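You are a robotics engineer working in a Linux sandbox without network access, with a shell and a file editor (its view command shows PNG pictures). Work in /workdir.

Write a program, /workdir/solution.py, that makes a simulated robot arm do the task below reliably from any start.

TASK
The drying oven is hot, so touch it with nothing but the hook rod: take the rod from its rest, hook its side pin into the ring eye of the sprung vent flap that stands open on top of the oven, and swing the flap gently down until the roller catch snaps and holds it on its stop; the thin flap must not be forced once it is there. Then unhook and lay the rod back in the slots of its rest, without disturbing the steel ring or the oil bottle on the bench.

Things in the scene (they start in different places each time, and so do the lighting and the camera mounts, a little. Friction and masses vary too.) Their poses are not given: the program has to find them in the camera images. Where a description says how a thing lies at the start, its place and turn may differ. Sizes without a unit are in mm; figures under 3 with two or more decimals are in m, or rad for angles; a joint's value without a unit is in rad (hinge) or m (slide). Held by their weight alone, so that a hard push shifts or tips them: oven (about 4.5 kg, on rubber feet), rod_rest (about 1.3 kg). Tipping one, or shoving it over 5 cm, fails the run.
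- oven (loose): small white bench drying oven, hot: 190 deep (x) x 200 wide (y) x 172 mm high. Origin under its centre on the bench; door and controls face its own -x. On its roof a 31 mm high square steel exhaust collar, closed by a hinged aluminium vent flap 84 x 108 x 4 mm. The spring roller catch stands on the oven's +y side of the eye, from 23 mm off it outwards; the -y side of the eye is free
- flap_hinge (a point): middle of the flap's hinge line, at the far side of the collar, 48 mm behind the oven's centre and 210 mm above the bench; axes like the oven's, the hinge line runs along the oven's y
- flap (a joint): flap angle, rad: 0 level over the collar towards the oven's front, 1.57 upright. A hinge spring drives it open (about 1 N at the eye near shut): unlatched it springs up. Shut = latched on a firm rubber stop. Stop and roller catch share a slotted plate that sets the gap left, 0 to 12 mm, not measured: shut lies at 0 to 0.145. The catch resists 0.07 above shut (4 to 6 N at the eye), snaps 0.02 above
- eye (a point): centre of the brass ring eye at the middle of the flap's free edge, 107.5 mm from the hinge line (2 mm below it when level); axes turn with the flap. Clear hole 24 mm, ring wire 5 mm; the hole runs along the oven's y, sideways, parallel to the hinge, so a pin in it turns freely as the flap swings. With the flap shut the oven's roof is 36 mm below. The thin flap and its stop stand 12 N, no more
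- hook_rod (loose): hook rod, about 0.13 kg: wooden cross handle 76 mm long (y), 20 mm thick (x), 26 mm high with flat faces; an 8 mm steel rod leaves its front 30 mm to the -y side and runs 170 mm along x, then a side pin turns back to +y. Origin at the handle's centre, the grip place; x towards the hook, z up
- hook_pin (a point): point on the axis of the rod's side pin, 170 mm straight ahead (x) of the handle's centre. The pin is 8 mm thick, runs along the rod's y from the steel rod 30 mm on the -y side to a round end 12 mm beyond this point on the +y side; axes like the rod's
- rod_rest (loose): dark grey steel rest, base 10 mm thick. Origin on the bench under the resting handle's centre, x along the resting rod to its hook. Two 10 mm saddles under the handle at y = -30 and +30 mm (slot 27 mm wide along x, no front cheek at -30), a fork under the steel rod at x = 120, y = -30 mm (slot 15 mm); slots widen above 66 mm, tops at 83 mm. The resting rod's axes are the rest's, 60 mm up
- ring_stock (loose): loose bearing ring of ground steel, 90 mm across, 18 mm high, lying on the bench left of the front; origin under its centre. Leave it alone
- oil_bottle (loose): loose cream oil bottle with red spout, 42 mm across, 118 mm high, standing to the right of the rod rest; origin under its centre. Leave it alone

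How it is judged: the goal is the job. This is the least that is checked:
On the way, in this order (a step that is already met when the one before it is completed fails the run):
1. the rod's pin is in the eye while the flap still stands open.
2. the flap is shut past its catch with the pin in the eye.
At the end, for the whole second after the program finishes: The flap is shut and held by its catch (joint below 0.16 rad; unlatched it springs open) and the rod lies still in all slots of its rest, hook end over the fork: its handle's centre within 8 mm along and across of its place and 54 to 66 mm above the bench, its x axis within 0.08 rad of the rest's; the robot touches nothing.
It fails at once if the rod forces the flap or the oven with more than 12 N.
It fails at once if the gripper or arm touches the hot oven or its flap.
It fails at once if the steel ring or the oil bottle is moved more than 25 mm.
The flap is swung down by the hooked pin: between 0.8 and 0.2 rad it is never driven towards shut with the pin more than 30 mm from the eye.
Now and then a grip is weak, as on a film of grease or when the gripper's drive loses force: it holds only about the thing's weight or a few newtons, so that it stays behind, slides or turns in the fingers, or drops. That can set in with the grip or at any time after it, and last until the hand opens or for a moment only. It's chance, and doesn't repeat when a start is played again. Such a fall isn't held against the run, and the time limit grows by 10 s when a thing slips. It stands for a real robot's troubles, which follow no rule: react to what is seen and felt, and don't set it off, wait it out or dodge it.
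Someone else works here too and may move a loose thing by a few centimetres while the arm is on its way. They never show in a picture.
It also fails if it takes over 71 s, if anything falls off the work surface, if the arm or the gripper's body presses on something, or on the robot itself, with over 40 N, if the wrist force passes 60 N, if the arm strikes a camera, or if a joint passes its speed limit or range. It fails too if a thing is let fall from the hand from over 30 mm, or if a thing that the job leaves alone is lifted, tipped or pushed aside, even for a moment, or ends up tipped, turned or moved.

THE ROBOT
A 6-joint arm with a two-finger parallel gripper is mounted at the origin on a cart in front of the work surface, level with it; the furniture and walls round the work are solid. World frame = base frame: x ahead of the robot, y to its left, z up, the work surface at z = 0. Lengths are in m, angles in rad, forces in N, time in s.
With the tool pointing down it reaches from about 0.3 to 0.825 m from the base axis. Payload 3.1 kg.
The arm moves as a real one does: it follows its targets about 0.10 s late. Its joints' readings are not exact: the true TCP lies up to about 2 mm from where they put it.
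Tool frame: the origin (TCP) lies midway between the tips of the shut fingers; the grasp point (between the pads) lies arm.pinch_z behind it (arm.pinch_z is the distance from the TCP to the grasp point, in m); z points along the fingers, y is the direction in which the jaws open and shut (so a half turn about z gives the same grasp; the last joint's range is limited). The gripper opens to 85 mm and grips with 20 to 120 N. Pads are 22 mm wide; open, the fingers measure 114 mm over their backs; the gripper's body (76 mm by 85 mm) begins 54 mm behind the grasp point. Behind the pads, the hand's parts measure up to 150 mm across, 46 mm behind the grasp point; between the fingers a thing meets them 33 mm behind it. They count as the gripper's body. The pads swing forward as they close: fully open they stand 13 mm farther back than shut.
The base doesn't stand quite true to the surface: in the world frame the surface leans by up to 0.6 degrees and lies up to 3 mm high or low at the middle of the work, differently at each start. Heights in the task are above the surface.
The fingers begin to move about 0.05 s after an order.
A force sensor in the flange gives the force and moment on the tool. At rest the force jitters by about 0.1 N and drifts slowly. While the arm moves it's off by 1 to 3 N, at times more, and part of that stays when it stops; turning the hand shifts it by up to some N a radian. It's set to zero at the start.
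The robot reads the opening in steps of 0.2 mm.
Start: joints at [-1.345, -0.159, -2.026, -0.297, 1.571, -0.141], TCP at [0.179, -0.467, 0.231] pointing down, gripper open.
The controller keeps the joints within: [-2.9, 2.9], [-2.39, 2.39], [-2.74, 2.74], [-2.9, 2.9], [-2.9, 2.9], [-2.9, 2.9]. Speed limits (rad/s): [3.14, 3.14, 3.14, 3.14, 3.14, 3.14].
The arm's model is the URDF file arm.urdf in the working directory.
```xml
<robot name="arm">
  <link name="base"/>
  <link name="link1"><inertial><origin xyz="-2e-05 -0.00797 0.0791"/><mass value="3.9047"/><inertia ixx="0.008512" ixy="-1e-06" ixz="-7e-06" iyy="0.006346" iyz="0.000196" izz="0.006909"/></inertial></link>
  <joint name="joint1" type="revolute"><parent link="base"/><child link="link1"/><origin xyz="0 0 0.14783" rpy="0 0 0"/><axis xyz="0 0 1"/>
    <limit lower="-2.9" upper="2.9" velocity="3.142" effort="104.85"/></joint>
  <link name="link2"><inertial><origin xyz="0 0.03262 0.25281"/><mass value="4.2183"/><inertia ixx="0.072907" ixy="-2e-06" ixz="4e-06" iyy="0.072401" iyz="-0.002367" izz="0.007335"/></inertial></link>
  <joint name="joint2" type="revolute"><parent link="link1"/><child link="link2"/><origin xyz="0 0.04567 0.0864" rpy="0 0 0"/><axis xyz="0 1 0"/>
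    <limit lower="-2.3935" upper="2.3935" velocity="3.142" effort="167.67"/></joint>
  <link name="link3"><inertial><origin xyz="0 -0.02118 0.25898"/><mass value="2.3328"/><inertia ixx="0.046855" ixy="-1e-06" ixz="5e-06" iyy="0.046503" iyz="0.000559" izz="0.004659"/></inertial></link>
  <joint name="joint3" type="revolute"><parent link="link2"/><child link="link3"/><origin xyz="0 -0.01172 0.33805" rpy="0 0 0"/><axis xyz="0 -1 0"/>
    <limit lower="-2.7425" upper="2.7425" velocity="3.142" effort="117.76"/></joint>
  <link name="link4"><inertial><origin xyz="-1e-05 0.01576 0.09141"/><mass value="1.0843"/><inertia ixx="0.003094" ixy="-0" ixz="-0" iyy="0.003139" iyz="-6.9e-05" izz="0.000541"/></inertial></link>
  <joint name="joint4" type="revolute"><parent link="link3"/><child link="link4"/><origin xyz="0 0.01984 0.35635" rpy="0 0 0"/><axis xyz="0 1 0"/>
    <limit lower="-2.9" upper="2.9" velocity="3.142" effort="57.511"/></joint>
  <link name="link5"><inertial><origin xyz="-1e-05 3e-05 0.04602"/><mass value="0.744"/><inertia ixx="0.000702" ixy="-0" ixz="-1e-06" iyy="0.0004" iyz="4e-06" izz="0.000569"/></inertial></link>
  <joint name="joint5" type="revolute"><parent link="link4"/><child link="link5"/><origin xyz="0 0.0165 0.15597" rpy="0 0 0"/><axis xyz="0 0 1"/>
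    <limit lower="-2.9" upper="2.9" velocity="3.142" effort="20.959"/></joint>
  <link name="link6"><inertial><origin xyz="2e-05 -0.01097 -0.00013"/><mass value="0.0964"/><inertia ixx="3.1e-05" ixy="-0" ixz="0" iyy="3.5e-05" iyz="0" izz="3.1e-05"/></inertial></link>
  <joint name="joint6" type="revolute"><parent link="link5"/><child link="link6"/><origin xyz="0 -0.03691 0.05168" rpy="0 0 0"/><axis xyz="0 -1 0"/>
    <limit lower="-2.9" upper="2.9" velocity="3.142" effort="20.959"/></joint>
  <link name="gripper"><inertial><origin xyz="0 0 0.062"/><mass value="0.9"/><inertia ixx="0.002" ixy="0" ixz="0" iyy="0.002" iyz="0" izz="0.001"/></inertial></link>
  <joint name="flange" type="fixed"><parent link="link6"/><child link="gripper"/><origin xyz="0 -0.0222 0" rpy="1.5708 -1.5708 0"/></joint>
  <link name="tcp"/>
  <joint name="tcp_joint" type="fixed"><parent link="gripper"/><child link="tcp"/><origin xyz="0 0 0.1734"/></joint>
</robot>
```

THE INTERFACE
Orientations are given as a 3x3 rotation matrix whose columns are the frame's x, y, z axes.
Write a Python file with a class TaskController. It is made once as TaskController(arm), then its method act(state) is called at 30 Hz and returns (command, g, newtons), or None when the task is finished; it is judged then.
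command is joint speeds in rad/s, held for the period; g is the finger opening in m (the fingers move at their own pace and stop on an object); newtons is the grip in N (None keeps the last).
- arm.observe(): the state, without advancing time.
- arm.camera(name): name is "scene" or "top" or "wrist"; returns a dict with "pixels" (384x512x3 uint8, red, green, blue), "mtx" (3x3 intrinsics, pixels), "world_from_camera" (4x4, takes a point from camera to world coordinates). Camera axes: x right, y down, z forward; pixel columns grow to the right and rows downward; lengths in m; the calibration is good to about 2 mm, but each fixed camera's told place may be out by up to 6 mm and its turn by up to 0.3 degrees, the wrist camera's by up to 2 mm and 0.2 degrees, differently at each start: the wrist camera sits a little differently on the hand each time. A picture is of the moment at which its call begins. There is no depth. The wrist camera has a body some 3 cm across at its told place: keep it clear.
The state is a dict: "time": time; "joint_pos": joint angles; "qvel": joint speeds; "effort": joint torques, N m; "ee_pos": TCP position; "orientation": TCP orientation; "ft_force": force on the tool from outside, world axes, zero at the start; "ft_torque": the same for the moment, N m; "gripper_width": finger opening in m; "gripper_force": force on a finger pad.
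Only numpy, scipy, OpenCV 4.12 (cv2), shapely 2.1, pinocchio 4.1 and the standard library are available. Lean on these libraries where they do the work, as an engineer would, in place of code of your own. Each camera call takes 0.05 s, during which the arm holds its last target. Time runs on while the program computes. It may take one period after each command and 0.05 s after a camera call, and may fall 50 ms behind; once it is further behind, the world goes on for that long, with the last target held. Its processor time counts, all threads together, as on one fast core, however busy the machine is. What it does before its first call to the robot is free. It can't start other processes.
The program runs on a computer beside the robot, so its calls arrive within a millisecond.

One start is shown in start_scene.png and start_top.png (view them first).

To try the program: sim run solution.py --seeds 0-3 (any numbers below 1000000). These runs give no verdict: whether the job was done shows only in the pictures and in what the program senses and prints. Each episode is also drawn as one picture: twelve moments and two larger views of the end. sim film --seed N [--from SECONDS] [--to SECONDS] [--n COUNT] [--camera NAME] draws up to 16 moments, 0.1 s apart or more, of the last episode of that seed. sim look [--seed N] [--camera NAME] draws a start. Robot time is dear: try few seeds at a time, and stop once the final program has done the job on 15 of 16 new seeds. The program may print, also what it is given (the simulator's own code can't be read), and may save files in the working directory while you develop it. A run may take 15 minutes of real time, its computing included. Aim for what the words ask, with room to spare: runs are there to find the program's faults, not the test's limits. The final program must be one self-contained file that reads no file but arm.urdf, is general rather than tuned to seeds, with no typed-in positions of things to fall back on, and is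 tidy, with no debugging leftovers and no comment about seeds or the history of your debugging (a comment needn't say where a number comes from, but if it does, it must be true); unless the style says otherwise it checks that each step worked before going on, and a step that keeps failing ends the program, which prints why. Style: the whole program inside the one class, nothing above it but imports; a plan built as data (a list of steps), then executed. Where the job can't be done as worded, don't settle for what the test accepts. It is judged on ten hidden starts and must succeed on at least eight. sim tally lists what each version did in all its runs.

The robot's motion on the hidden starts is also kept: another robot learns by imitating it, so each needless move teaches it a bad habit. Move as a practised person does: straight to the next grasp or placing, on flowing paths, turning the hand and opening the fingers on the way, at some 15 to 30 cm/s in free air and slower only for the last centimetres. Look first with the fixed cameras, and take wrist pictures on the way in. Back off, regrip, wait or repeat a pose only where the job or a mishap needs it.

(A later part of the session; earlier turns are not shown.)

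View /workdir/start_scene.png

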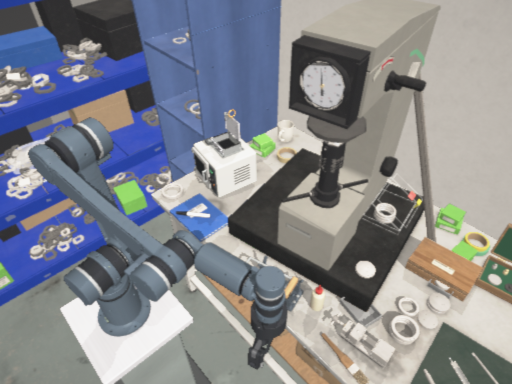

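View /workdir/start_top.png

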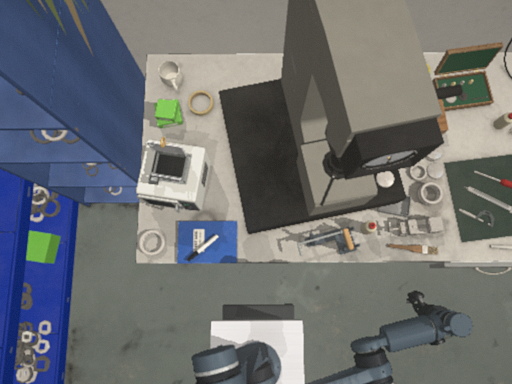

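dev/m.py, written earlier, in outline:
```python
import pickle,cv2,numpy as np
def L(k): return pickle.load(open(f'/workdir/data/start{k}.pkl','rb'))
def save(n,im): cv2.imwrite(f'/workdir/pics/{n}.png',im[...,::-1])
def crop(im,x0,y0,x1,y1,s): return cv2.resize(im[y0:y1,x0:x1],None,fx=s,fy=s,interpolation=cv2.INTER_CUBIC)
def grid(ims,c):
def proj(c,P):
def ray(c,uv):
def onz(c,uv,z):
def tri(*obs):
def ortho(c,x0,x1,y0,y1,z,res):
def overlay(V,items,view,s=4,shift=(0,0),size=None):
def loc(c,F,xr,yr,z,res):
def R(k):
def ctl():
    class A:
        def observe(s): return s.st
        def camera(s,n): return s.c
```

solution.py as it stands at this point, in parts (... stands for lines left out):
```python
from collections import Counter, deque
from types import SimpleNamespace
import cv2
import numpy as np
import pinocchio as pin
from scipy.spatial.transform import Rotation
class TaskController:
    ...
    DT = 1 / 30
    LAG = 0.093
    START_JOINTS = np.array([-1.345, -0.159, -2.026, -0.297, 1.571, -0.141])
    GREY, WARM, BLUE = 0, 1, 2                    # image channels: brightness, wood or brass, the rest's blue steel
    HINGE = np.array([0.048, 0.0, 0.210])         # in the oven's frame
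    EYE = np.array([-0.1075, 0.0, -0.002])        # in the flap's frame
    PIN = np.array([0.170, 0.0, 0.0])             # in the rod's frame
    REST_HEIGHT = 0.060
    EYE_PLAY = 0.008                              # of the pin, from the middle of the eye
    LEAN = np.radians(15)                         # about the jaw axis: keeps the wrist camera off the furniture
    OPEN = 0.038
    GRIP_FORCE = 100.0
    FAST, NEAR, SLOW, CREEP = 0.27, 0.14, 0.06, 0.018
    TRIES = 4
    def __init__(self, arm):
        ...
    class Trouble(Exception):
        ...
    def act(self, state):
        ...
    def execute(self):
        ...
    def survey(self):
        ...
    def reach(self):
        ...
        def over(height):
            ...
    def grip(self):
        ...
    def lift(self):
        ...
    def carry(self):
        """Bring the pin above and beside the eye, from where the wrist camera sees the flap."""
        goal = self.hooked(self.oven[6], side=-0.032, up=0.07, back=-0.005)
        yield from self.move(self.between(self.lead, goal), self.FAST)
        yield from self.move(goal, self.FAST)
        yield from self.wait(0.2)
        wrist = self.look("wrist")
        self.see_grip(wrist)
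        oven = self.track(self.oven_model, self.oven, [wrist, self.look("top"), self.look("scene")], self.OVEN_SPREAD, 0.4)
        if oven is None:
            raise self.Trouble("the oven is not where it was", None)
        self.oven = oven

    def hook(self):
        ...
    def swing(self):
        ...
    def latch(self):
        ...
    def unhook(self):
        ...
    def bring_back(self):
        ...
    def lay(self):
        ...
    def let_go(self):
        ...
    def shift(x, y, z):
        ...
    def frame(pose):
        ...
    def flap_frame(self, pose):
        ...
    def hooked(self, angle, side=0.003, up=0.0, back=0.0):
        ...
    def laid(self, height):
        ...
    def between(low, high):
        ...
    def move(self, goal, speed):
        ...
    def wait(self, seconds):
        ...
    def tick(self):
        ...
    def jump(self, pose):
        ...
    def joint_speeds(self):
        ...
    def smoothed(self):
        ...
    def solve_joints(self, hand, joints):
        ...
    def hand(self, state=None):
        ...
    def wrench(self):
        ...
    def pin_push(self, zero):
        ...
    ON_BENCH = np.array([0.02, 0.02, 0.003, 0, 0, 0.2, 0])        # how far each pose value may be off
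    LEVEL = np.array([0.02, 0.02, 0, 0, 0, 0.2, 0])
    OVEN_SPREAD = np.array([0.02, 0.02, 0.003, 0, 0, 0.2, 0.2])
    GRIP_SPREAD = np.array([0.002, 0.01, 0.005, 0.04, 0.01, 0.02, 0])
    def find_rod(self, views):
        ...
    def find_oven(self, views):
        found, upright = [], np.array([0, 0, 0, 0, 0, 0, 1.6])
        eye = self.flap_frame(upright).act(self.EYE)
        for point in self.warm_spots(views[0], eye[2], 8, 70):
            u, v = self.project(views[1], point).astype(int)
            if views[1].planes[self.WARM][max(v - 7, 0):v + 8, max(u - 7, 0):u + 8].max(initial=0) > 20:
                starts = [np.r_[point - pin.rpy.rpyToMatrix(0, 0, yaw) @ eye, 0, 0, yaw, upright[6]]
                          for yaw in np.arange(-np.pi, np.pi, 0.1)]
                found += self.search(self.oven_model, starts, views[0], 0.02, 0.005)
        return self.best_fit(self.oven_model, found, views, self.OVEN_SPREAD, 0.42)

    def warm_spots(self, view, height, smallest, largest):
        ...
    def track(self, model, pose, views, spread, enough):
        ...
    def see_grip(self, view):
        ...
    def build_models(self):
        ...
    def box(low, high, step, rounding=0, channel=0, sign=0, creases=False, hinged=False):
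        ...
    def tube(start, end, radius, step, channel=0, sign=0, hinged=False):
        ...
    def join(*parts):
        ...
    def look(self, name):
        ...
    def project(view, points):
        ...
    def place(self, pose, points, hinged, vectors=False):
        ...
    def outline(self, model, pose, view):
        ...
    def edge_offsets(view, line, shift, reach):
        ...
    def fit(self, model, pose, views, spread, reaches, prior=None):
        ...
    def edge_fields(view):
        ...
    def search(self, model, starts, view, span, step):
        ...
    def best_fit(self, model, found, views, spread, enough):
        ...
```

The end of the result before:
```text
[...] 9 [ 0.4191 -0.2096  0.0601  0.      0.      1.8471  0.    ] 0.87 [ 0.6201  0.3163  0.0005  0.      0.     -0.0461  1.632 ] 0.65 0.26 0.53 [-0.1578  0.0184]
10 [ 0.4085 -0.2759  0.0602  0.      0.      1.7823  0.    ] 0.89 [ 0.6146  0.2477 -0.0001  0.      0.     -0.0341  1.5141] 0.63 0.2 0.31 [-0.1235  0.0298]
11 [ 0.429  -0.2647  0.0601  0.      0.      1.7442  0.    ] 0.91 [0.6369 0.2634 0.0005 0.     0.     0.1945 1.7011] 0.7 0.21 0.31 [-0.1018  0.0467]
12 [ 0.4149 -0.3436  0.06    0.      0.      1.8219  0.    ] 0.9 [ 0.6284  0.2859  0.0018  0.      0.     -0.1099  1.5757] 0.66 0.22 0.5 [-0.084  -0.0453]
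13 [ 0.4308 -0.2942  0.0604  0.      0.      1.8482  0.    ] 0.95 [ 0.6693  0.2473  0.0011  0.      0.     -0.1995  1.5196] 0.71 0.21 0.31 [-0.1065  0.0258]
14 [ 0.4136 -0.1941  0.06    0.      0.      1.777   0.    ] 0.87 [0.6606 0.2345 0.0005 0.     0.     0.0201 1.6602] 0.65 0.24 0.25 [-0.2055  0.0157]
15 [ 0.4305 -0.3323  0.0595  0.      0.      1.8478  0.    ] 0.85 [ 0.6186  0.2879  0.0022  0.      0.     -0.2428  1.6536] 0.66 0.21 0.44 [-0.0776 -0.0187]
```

```bash
cd /workdir/dev; cat > t11.py <<'E'
from m import *
import sys,collections
C,view=ctl();rng=np.random.default_rng(0);ims=[];res=collections.defaultdict(list)
for k in (0,2,3,4,5,6):
    r=R(k);f=[f for f in r['fits'] if f[2]=='oven_model' and f[1]=='carry'][-1];i=f[3]-3
    vs=[view(*r['pics'][i+m]) for m in range(3)];C.in_hand=np.zeros(7);C.see_grip(vs[0]);x0=f[5].copy();x0[2]=0
    X=[C.track(C.oven_model,x0+rng.uniform(-1,1,7)*[.012,.012,0,0,0,.03,.04],vs,C.OVEN_SPREAD,.45) for _ in range(8)]
    E=np.array([np.r_[C.flap_frame(x).act(C.EYE),C.frame(x).act(C.HINGE),x[5]] for x in X])
    q=[C.fit(C.oven_model,x,vs,C.OVEN_SPREAD,(2,))[1] for x in X];x=X[np.argmax(q)]
    print(k,x,np.ptp(E,axis=0)*1e3,np.round(q,2))
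    ims.append(overlay(C,[(C.oven_model,x)],vs[0],size=(900,620)))
    l=C.outline(C.oven_model,x,vs[0]);e,t=C.edge_offsets(vs[0],l,0,4);p=l.point*1e3
    G={'body-y':(p[:,1]<-95)&(p[:,2]>150),'body+y':(p[:,1]>95)&(p[:,2]>150),'body+x':(p[:,0]>90)&(p[:,2]>150),'body-x':(p[:,0]<-90)&(p[:,2]>150)&~l.hinged,'fl-y':abs(p[:,1]+60)<.01,'fl-x':(abs(p[:,0]+40)<.01)&~l.hinged,'knuck':(p[:,2]>200),'side0':l.hinged&(abs(p[:,1]+54)<.01)&(p[:,2]>-1),'side4':l.hinged&(abs(p[:,1]+54)<.01)&(p[:,2]<-1),'top0':l.hinged&(abs(p[:,0]+88)<.01)&(p[:,2]>-1),'top4':l.hinged&(abs(p[:,0]+88)<.01)&(p[:,2]<-1),'bot':l.hinged&(abs(p[:,0]+4)<.01),'ring':l.channel==1}
    for n,m in G.items(): m=m&(t>.3);res[n].append(np.median(e[m]) if m.any() else np.nan)
for n in res: print(n,np.round(res[n],1))
save('b',grid(ims,2))
E
python3 t11.py
```

View /workdir/pics/b.png

```text
0 [ 0.6349  0.2488  0.0015  0.      0.     -0.0313  1.728 ] [2.1539 1.0262 3.0551 2.6358 0.9223 3.1217 5.8307] [0.75 0.72 0.73 0.73 0.71 0.71 0.73 0.73]
2 [ 0.6323  0.2508 -0.0014  0.      0.     -0.1556  1.6616] [1.0122 0.3188 1.4358 0.8557 0.3262 1.4248 2.2523] [0.72 0.71 0.72 0.71 0.71 0.72 0.71 0.71]
3 [ 0.6364  0.2255  0.0008  0.      0.     -0.0416  1.6679] [0.8451 0.3778 1.0968 0.5953 0.3546 1.0771 4.2161] [0.8  0.8  0.8  0.8  0.8  0.81 0.79 0.8 ]
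4 [ 0.6408  0.2306 -0.0048  0.      0.     -0.0593  1.6009] [7.7178 3.1851 9.0949 5.5642 3.309  9.115  2.4011] [0.69 0.67 0.66 0.66 0.68 0.68 0.68 0.67]
5 [ 0.6415  0.3066 -0.0021  0.      0.      0.0922  1.4918] [0.9231 0.468  1.235  0.9081 0.4646 1.2487 2.7889] [0.74 0.73 0.77 0.78 0.79 0.77 0.72 0.73]
6 [ 0.6452  0.253   0.0033  0.      0.     -0.0447  1.7991] [ 2.9187  1.6049  4.2539  3.4165  1.2957  4.3494 13.6171] [0.77 0.82 0.79 0.8  0.76 0.75 0.77 0.79]
body-y [-0.3  0.2 -0.1 -0.3 -0.  -0. ]
body+y [nan nan nan nan nan nan]
body+x [ 0.2 -0.2 -0.1  1.2  0.1  0.5]
body-x [nan 0.5 nan 0.4 0.9 nan]
fl-y [nan nan nan nan nan nan]
fl-x [ 2.   1.5  0.8  1.   1.7 -0.1]
knuck [-0.4 -0.5 -1.  -1.8 -0.3 -1.7]
side0 [nan nan nan nan nan nan]
side4 [nan nan nan nan nan nan]
top0 [-0.1  0.1  0.  -0.1 -0.1  0.2]
top4 [-0.  -0.1  0.  -0.2 -0.2  0. ]
bot [-0.2 -0.1  0.2  0.3  0.4  0.7]
ring [ 0.2 -0.   0.1  0.2 -0.  -0.2]
```

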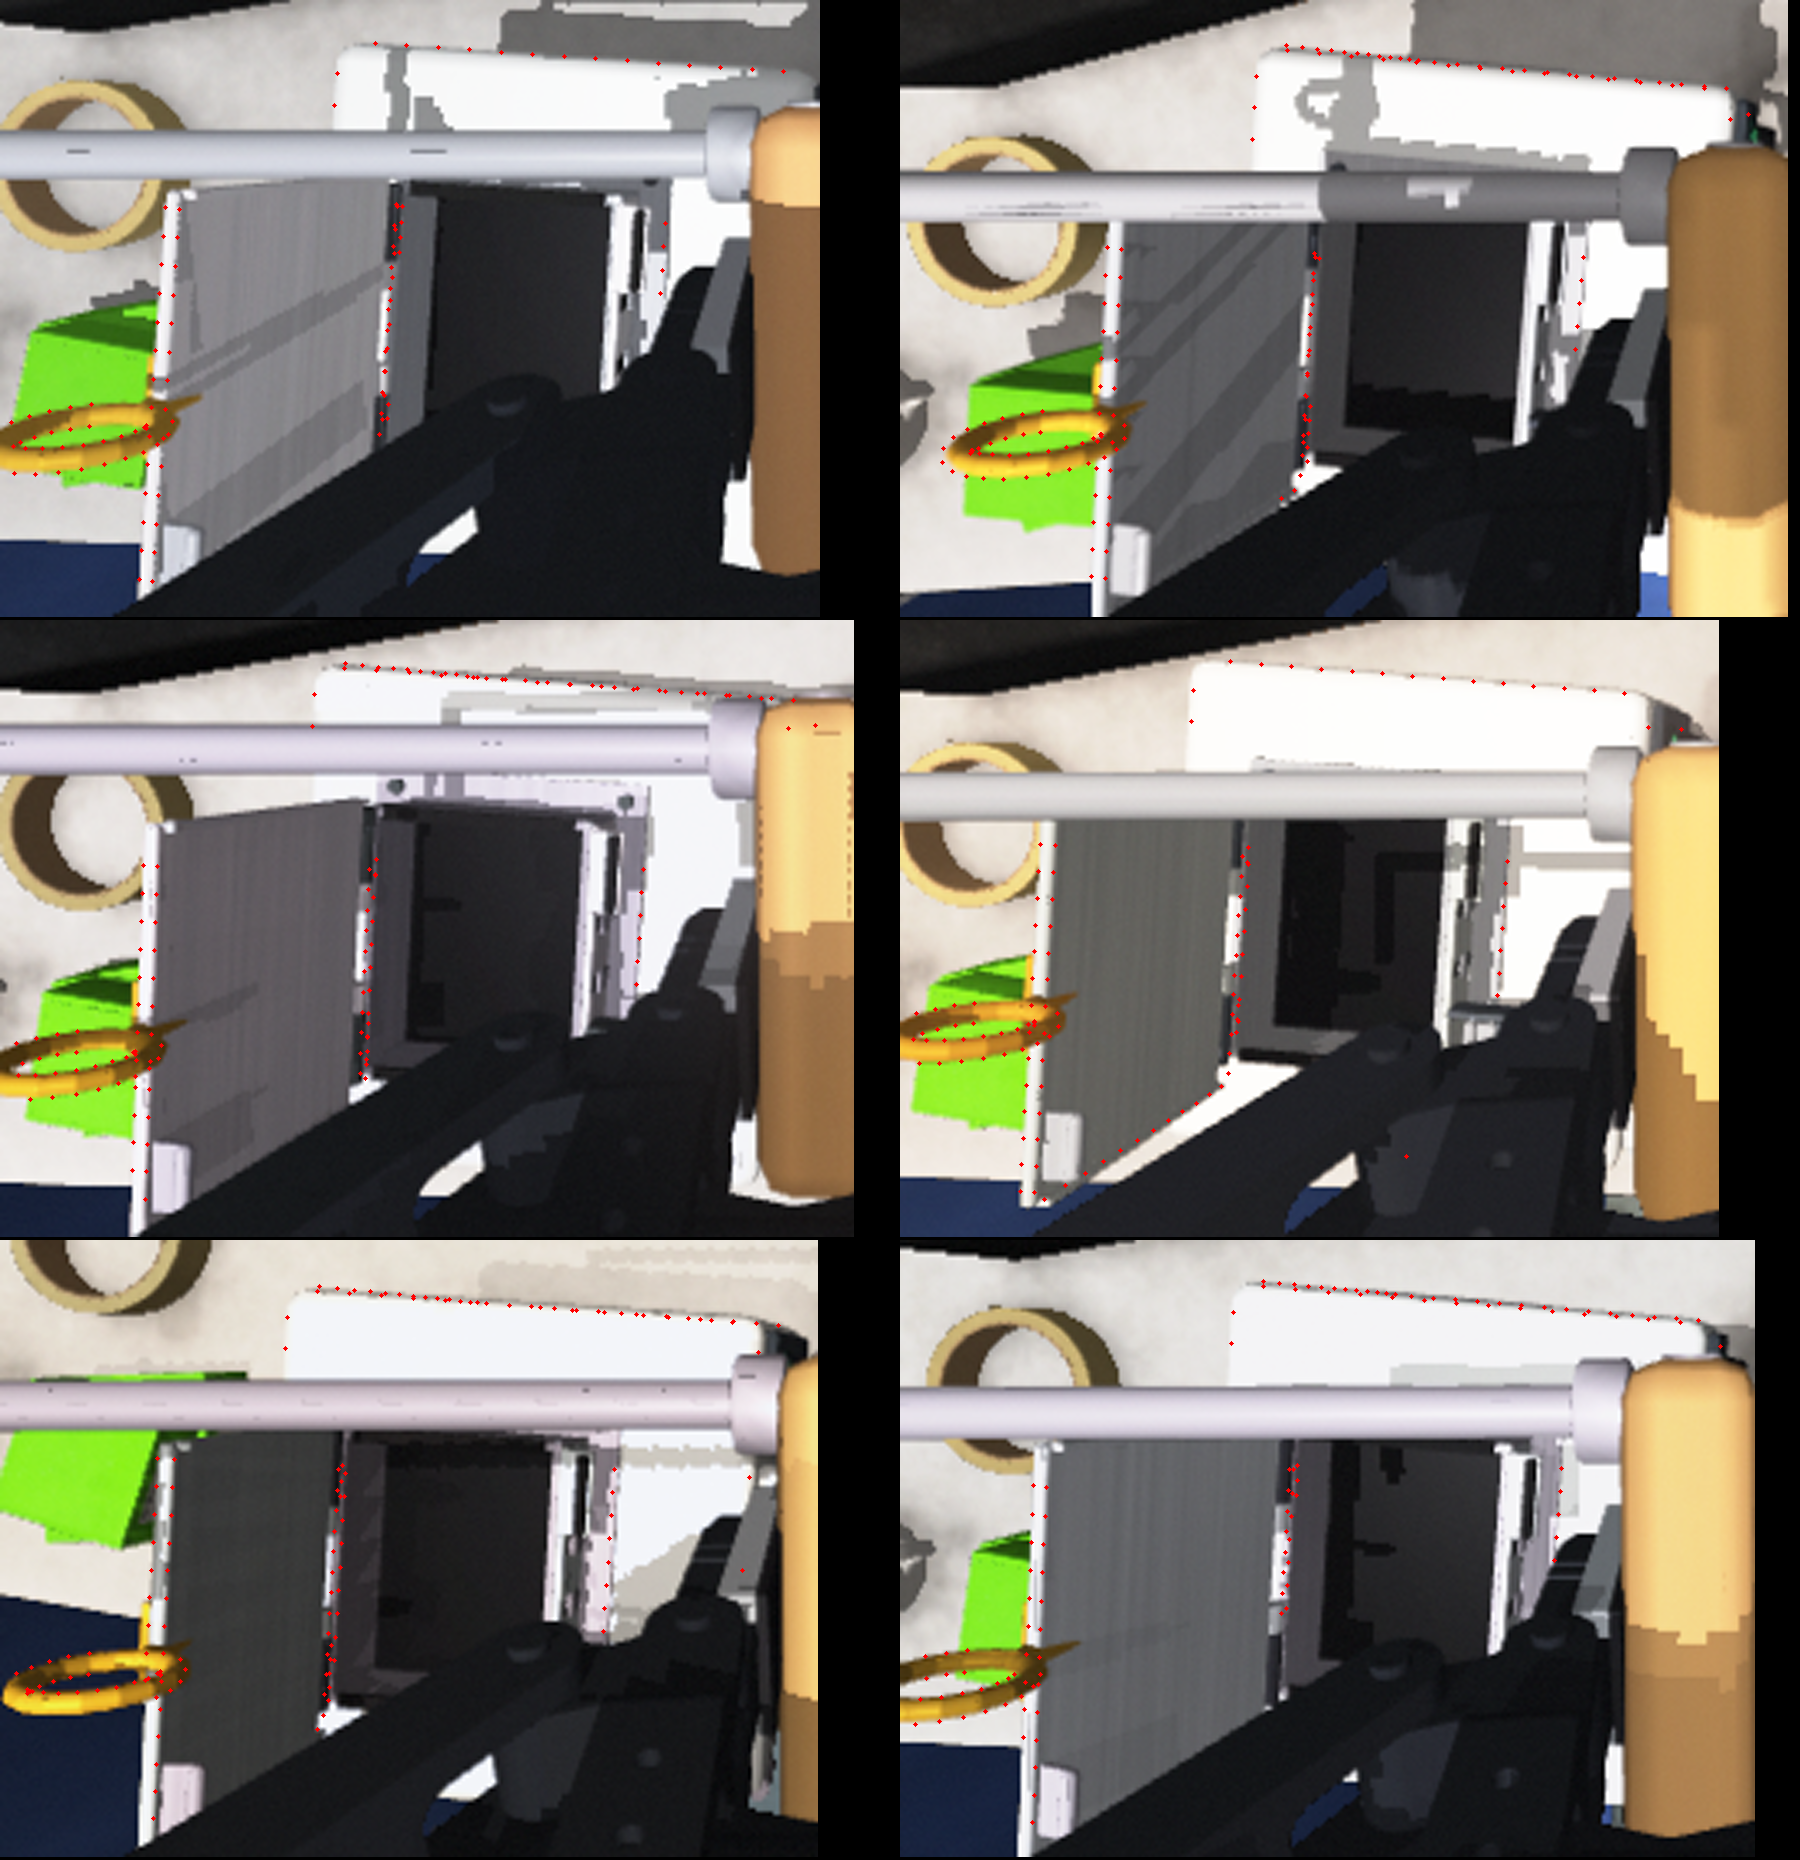

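```bash
cd /workdir/dev; cat > t12.py <<'E'
from m import *
import sys,time
C,view=ctl()
for k in map(int,sys.argv[1:]):
    r=R(k);W={}
    for st,cur,lead,q,t in r['ticks']:
        C.state=st;W.setdefault(cur,[]).append(np.r_[C.wrench(),C.hand().translation])
    if 'latch' not in W: continue
    l=np.array(W['latch']+W['unhook']);z=np.median(l[10:15],0)
    print(k,'latch n',len(W['latch']));print(' Fz',' '.join('%.1f'%v for v in (l-z)[10:,2]));print(' ty',' '.join('%.1f'%v for v in -(l-z)[10:,4]/.17))
    h=np.array(W['hook']);s=np.array(W['swing']);z=np.median(h[-20:-3],0)
    print(' hook',np.abs(h[-25:]-z).max(0)[:6].round(2),'swing',np.abs(s-z).max(0)[:6].round(2),' '.join('%.2f'%v for v in (s-z)[::2,4]))
    f=[f for f in r['fits'] if f[2]=='oven_model' and f[1]=='carry'][-1]
    for n,st,c in r['pics'][2:]:
        if n=='scene':
            v=view(n,st,c);t=time.process_time();F=C.search(C.oven_model,[np.r_[f[5][:6],a] for a in np.arange(0.05,1.9,.1)],v,.016,.004)
            print(' %.1f'%st['time'],' '.join('%.2f'%x[0] for x in F),time.process_time()-t)
E
python3 t12.py 2 3 4 5 6
```

```text
2 latch n 48
 Fz 0.0 0.4 0.0 -0.8 -0.5 -0.3 -0.2 -0.5 -0.7 -0.5 -0.3 -0.2 -0.4 0.2 0.0 0.1 -0.3 -0.5 -0.1 -1.1 -0.5 -0.1 -0.3 -0.1 0.9 1.1 1.3 2.2 1.9 2.1 2.2 2.9 3.9 3.9 3.0 1.4 0.4 0.0 0.4 1.5 0.5 0.6 0.7 0.4 -0.4 -0.1 -1.1 -2.3 -2.4 -2.5 -1.9 -1.1 -0.9 -0.5 -0.9 -1.7 -1.9 -1.9 -0.2 0.2 -0.2 -0.6 -0.6 -1.0 -1.7 -2.2 -1.3 -1.4 -1.8 -2.0 -2.0 -1.1 -0.1 -1.5 -3.1
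 ty -0.0 0.0 -0.0 0.0 -0.0 0.1 0.1 -0.0 -0.1 -0.1 -0.1 -0.1 -0.0 -0.1 -0.2 -0.0 -0.1 -0.1 -0.1 -0.1 -0.2 -0.2 -0.2 -0.2 0.6 1.0 1.4 1.5 1.5 1.5 2.8 3.4 3.5 3.9 3.2 1.3 0.1 1.2 0.1 0.1 1.5 0.6 0.2 0.3 -0.4 -0.1 0.2 -1.1 -1.2 -1.2 -1.1 -1.0 -1.1 -1.1 -1.2 -1.3 -1.3 -2.4 -1.4 -1.1 -1.2 -0.0 -0.5 -0.4 -0.2 -1.1 -1.1 -1.3 -1.2 -1.3 -1.0 -0.8 -0.8 -1.0 -1.3
 hook [0.92 0.83 1.14 0.06 0.05 0.03] swing [2.4  1.45 1.56 0.09 0.19 0.06] -0.00 -0.01 -0.03 0.01 -0.10 -0.05 -0.13 -0.15 -0.17 -0.15 -0.14 -0.15 -0.16 -0.16 -0.16 -0.17 -0.17 -0.17 -0.18
 6.9 0.35 0.38 0.39 0.34 0.35 0.29 0.30 0.32 0.34 0.35 0.31 0.28 0.30 0.32 0.37 0.56 0.65 0.54 0.46 0.09437928000000007
 12.5 0.31 0.33 0.38 0.35 0.68 0.74 0.59 0.38 0.36 0.31 0.30 0.30 0.30 0.31 0.30 0.26 0.26 0.27 0.25 0.08605968399999986
3 latch n 59
 Fz -0.7 0.0 0.1 0.1 -0.1 0.2 0.0 -0.7 -0.4 0.0 -0.1 -0.1 -0.2 -0.2 0.1 -0.1 -0.6 -0.4 -0.4 0.0 0.2 -0.3 -0.6 -0.2 -0.1 -0.1 -0.1 -0.5 -0.3 -0.6 -0.4 -0.0 0.4 -0.4 0.2 0.4 1.1 1.5 1.9 2.3 2.6 2.0 2.8 3.7 4.0 3.1 1.9 -0.7 0.3 0.5 0.9 0.1 0.5 0.7 0.5 0.4 1.2 0.4 -0.9 -0.8 -0.7 -1.4 -0.6 -0.1 -0.5 -1.2 -2.1 -2.3 -1.8 -2.4 -0.7 -0.6 -1.5 -1.1 -2.4 -0.2 -0.7 -0.8 -2.3 -2.7 -2.5 -1.2 -1.1 -1.5 -2.3
 ty 0.0 -0.0 -0.0 -0.0 0.1 0.1 0.1 0.1 0.0 0.1 0.1 0.1 0.1 0.1 -0.0 -0.2 -0.1 -0.2 -0.2 -0.2 -0.2 -0.2 -0.2 -0.2 -0.2 -0.2 -0.2 -0.2 -0.3 -0.2 -0.2 -0.2 -0.1 -0.1 -0.0 0.4 0.9 1.2 1.8 2.2 2.3 2.4 3.6 4.4 5.0 4.7 2.0 -0.2 2.5 0.1 1.9 1.9 1.0 1.7 1.5 1.4 3.0 2.5 1.3 0.2 -0.3 -1.2 -1.1 -1.1 -1.1 -1.1 -1.3 -1.3 -1.5 -1.8 -1.3 -1.5 -1.0 -1.2 -1.2 -1.2 -1.2 -1.2 -1.3 -1.3 -1.1 -0.8 -0.9 -0.4 -1.7
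 hook [0.97 0.85 0.73 0.03 0.04 0.01] swing [1.92 1.44 1.82 0.07 0.2  0.06] 0.01 0.01 -0.02 0.01 -0.09 -0.12 -0.11 -0.09 -0.13 -0.11 -0.11 -0.13 -0.14 -0.14 -0.15 -0.17 -0.18 -0.18 -0.20
 6.8 0.39 0.37 0.36 0.34 0.26 0.31 0.30 0.30 0.28 0.25 0.32 0.35 0.33 0.36 0.39 0.48 0.59 0.54 0.40 0.09052071900000014
 12.7 0.67 0.71 0.48 0.46 0.37 0.31 0.31 0.28 0.32 0.32 0.36 0.37 0.33 0.32 0.31 0.31 0.32 0.32 0.34 0.08899147299999988
4 latch n 49
 Fz 0.0 0.1 0.1 -0.1 -0.4 -0.6 -0.7 -0.7 -0.4 -0.1 0.4 0.1 0.3 0.6 0.4 -0.2 -0.2 -0.1 -0.0 0.1 0.7 -0.1 0.2 -0.3 0.1 0.6 1.1 1.5 2.0 2.0 2.0 2.5 3.5 4.0 3.3 2.3 1.0 0.5 0.7 1.0 0.9 0.2 0.5 0.9 0.2 0.5 0.3 -0.6 -1.3 -2.7 -2.3 -2.0 -1.8 -1.0 -1.4 -1.7 -2.3 -2.5 -3.4 -1.8 -1.4 -1.1 -0.1 -0.8 -0.8 -1.1 -1.0 -1.6 -1.8 -3.1 -3.1 -1.5 -0.8 -0.6 -2.1
 ty -0.0 -0.0 -0.0 0.0 0.1 0.1 0.1 -0.0 -0.1 -0.0 -0.0 0.0 -0.1 -0.2 -0.1 0.0 0.0 -0.0 0.0 0.0 0.0 0.0 0.1 0.0 0.5 0.9 1.4 1.6 1.9 2.1 2.1 3.3 3.7 4.0 4.3 2.5 0.3 2.7 1.2 0.5 1.7 0.9 0.9 1.3 0.9 0.8 1.1 1.1 -1.0 -1.3 -1.3 -1.2 -1.1 -1.1 -1.1 -1.1 -1.3 -1.2 -2.8 -1.8 -1.3 -1.1 -1.8 -1.5 -1.2 -1.2 -1.2 -1.1 -1.2 -1.3 -1.0 -0.9 -0.9 -1.1 -0.9
 hook [1.   0.77 1.45 0.04 0.05 0.01] swing [1.79 1.25 1.39 0.05 0.23 0.07] 0.01 -0.00 -0.02 0.00 -0.09 -0.06 -0.19 -0.17 -0.18 -0.18 -0.17 -0.17 -0.17 -0.18 -0.17 -0.17 -0.20 -0.19 -0.19
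 6.7 0.36 0.38 0.42 0.32 0.29 0.34 0.30 0.30 0.29 0.29 0.35 0.30 0.35 0.38 0.55 0.68 0.59 0.51 0.42 0.0979910180000001
 12.3 0.68 0.68 0.50 0.45 0.36 0.30 0.31 0.28 0.31 0.32 0.36 0.38 0.35 0.29 0.29 0.30 0.29 0.30 0.32 0.09864752500000007
5 latch n 57
 Fz 0.0 0.1 -0.2 -0.1 0.6 0.4 0.4 0.1 0.3 0.8 0.4 0.9 0.3 0.6 0.7 1.1 1.4 0.8 1.0 0.8 0.7 0.8 0.9 0.8 0.6 1.4 0.7 0.5 0.7 0.6 0.5 0.5 1.0 1.8 2.0 2.1 2.5 3.8 4.2 3.5 4.3 4.3 4.1 2.8 1.5 1.7 1.3 1.7 1.8 1.6 1.9 1.3 0.9 1.1 0.6 0.3 -1.6 -1.2 -0.6 -0.4 0.2 0.4 0.2 -0.8 -0.8 -1.2 -1.4 -1.5 -0.7 0.0 -0.2 -0.8 -0.3 -0.4 -0.8 -0.8 -1.1 -0.5 -1.1 -1.5 -0.6 -1.0 -1.2 -2.3
 ty -0.0 -0.0 -0.1 0.0 0.1 0.0 0.1 -0.1 0.0 -0.1 -0.1 -0.1 -0.1 -0.1 -0.2 -0.1 -0.0 -0.2 -0.1 -0.1 -0.1 -0.2 -0.2 -0.1 -0.2 -0.1 -0.0 -0.0 -0.1 -0.1 0.0 0.1 0.5 0.4 0.8 1.1 1.4 1.8 2.1 2.0 3.8 3.6 3.2 1.5 0.4 2.0 1.3 0.8 2.1 1.7 0.8 0.9 0.3 0.2 0.2 0.0 -1.3 -1.2 -1.1 -1.3 -1.2 -1.1 -1.2 -1.4 -1.6 -1.5 -3.5 -2.6 -1.6 -1.1 -1.2 -1.3 -1.0 -1.2 -1.1 -1.1 -1.1 -1.2 -1.2 -0.9 -0.7 -0.8 -0.9 -1.2
 hook [0.68 0.6  1.04 0.04 0.03 0.02] swing [1.24 1.02 2.   0.07 0.24 0.06] 0.02 -0.01 0.01 0.01 -0.09 -0.06 -0.18 -0.17 -0.17 -0.18 -0.18 -0.17 -0.17 -0.19 -0.17 -0.24 -0.21 -0.22 -0.21
 7.1 0.36 0.40 0.38 0.32 0.28 0.33 0.30 0.26 0.30 0.33 0.30 0.36 0.39 0.49 0.61 0.58 0.44 0.38 0.33 0.09797354800000013
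 13.0 0.72 0.68 0.46 0.49 0.35 0.34 0.36 0.37 0.43 0.42 0.42 0.40 0.41 0.39 0.39 0.38 0.36 0.39 0.37 0.09334378500000007
6 latch n 56
 Fz 0.1 -0.1 0.3 0.0 -0.1 0.0 0.1 0.6 0.3 0.7 0.8 0.9 1.2 1.0 1.0 0.6 0.5 0.5 0.2 0.6 0.6 0.5 1.0 0.6 0.9 0.8 0.8 0.4 0.3 0.3 1.1 1.6 2.2 2.6 2.6 2.6 3.5 2.8 3.7 3.9 4.6 4.6 3.8 2.3 -0.4 1.5 1.3 1.9 1.4 1.6 1.7 1.7 1.3 1.9 0.9 -0.1 -0.8 -0.7 -0.2 0.4 -0.5 -0.3 -0.6 -1.2 -1.2 -2.0 -0.3 0.3 -0.1 -0.2 0.5 0.9 -0.5 -0.6 -0.1 -0.6 -1.3 -0.9 -0.0 -0.3 -0.6 -1.4
 ty -0.1 -0.0 -0.0 0.2 0.2 0.3 0.3 0.2 0.1 0.1 0.1 0.1 -0.0 -0.0 -0.0 -0.1 -0.1 -0.2 -0.1 -0.1 -0.1 -0.2 -0.2 -0.3 -0.4 -0.4 -0.4 -0.4 -0.4 -0.3 0.3 0.6 1.0 1.5 1.8 1.8 1.8 2.9 3.3 4.1 4.9 5.3 3.6 1.4 0.5 1.4 0.1 1.5 1.4 0.5 1.1 1.0 0.6 2.0 1.6 0.3 -2.1 -1.2 -1.2 -1.2 -1.1 -1.1 -1.2 -1.2 -1.3 -2.7 -1.3 -1.2 -1.7 -0.5 0.1 -0.3 -1.1 -1.2 -1.3 -1.4 -1.4 -0.9 -0.9 -0.7 -0.4 -1.6
 hook [0.68 1.16 1.   0.03 0.05 0.03] swing [2.61 1.15 1.84 0.05 0.21 0.05] -0.01 -0.01 -0.03 -0.02 -0.09 -0.06 -0.10 -0.11 -0.14 -0.11 -0.13 -0.14 -0.15 -0.13 -0.17 -0.17 -0.18 -0.21 -0.19
 6.8 0.35 0.35 0.38 0.36 0.27 0.29 0.29 0.28 0.27 0.24 0.25 0.26 0.36 0.30 0.37 0.42 0.51 0.64 0.59 0.09409527199999967
 12.6 0.36 0.34 0.39 0.39 0.57 0.74 0.59 0.44 0.36 0.32 0.33 0.32 0.32 0.31 0.29 0.29 0.28 0.27 0.27 0.08628920399999984
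```

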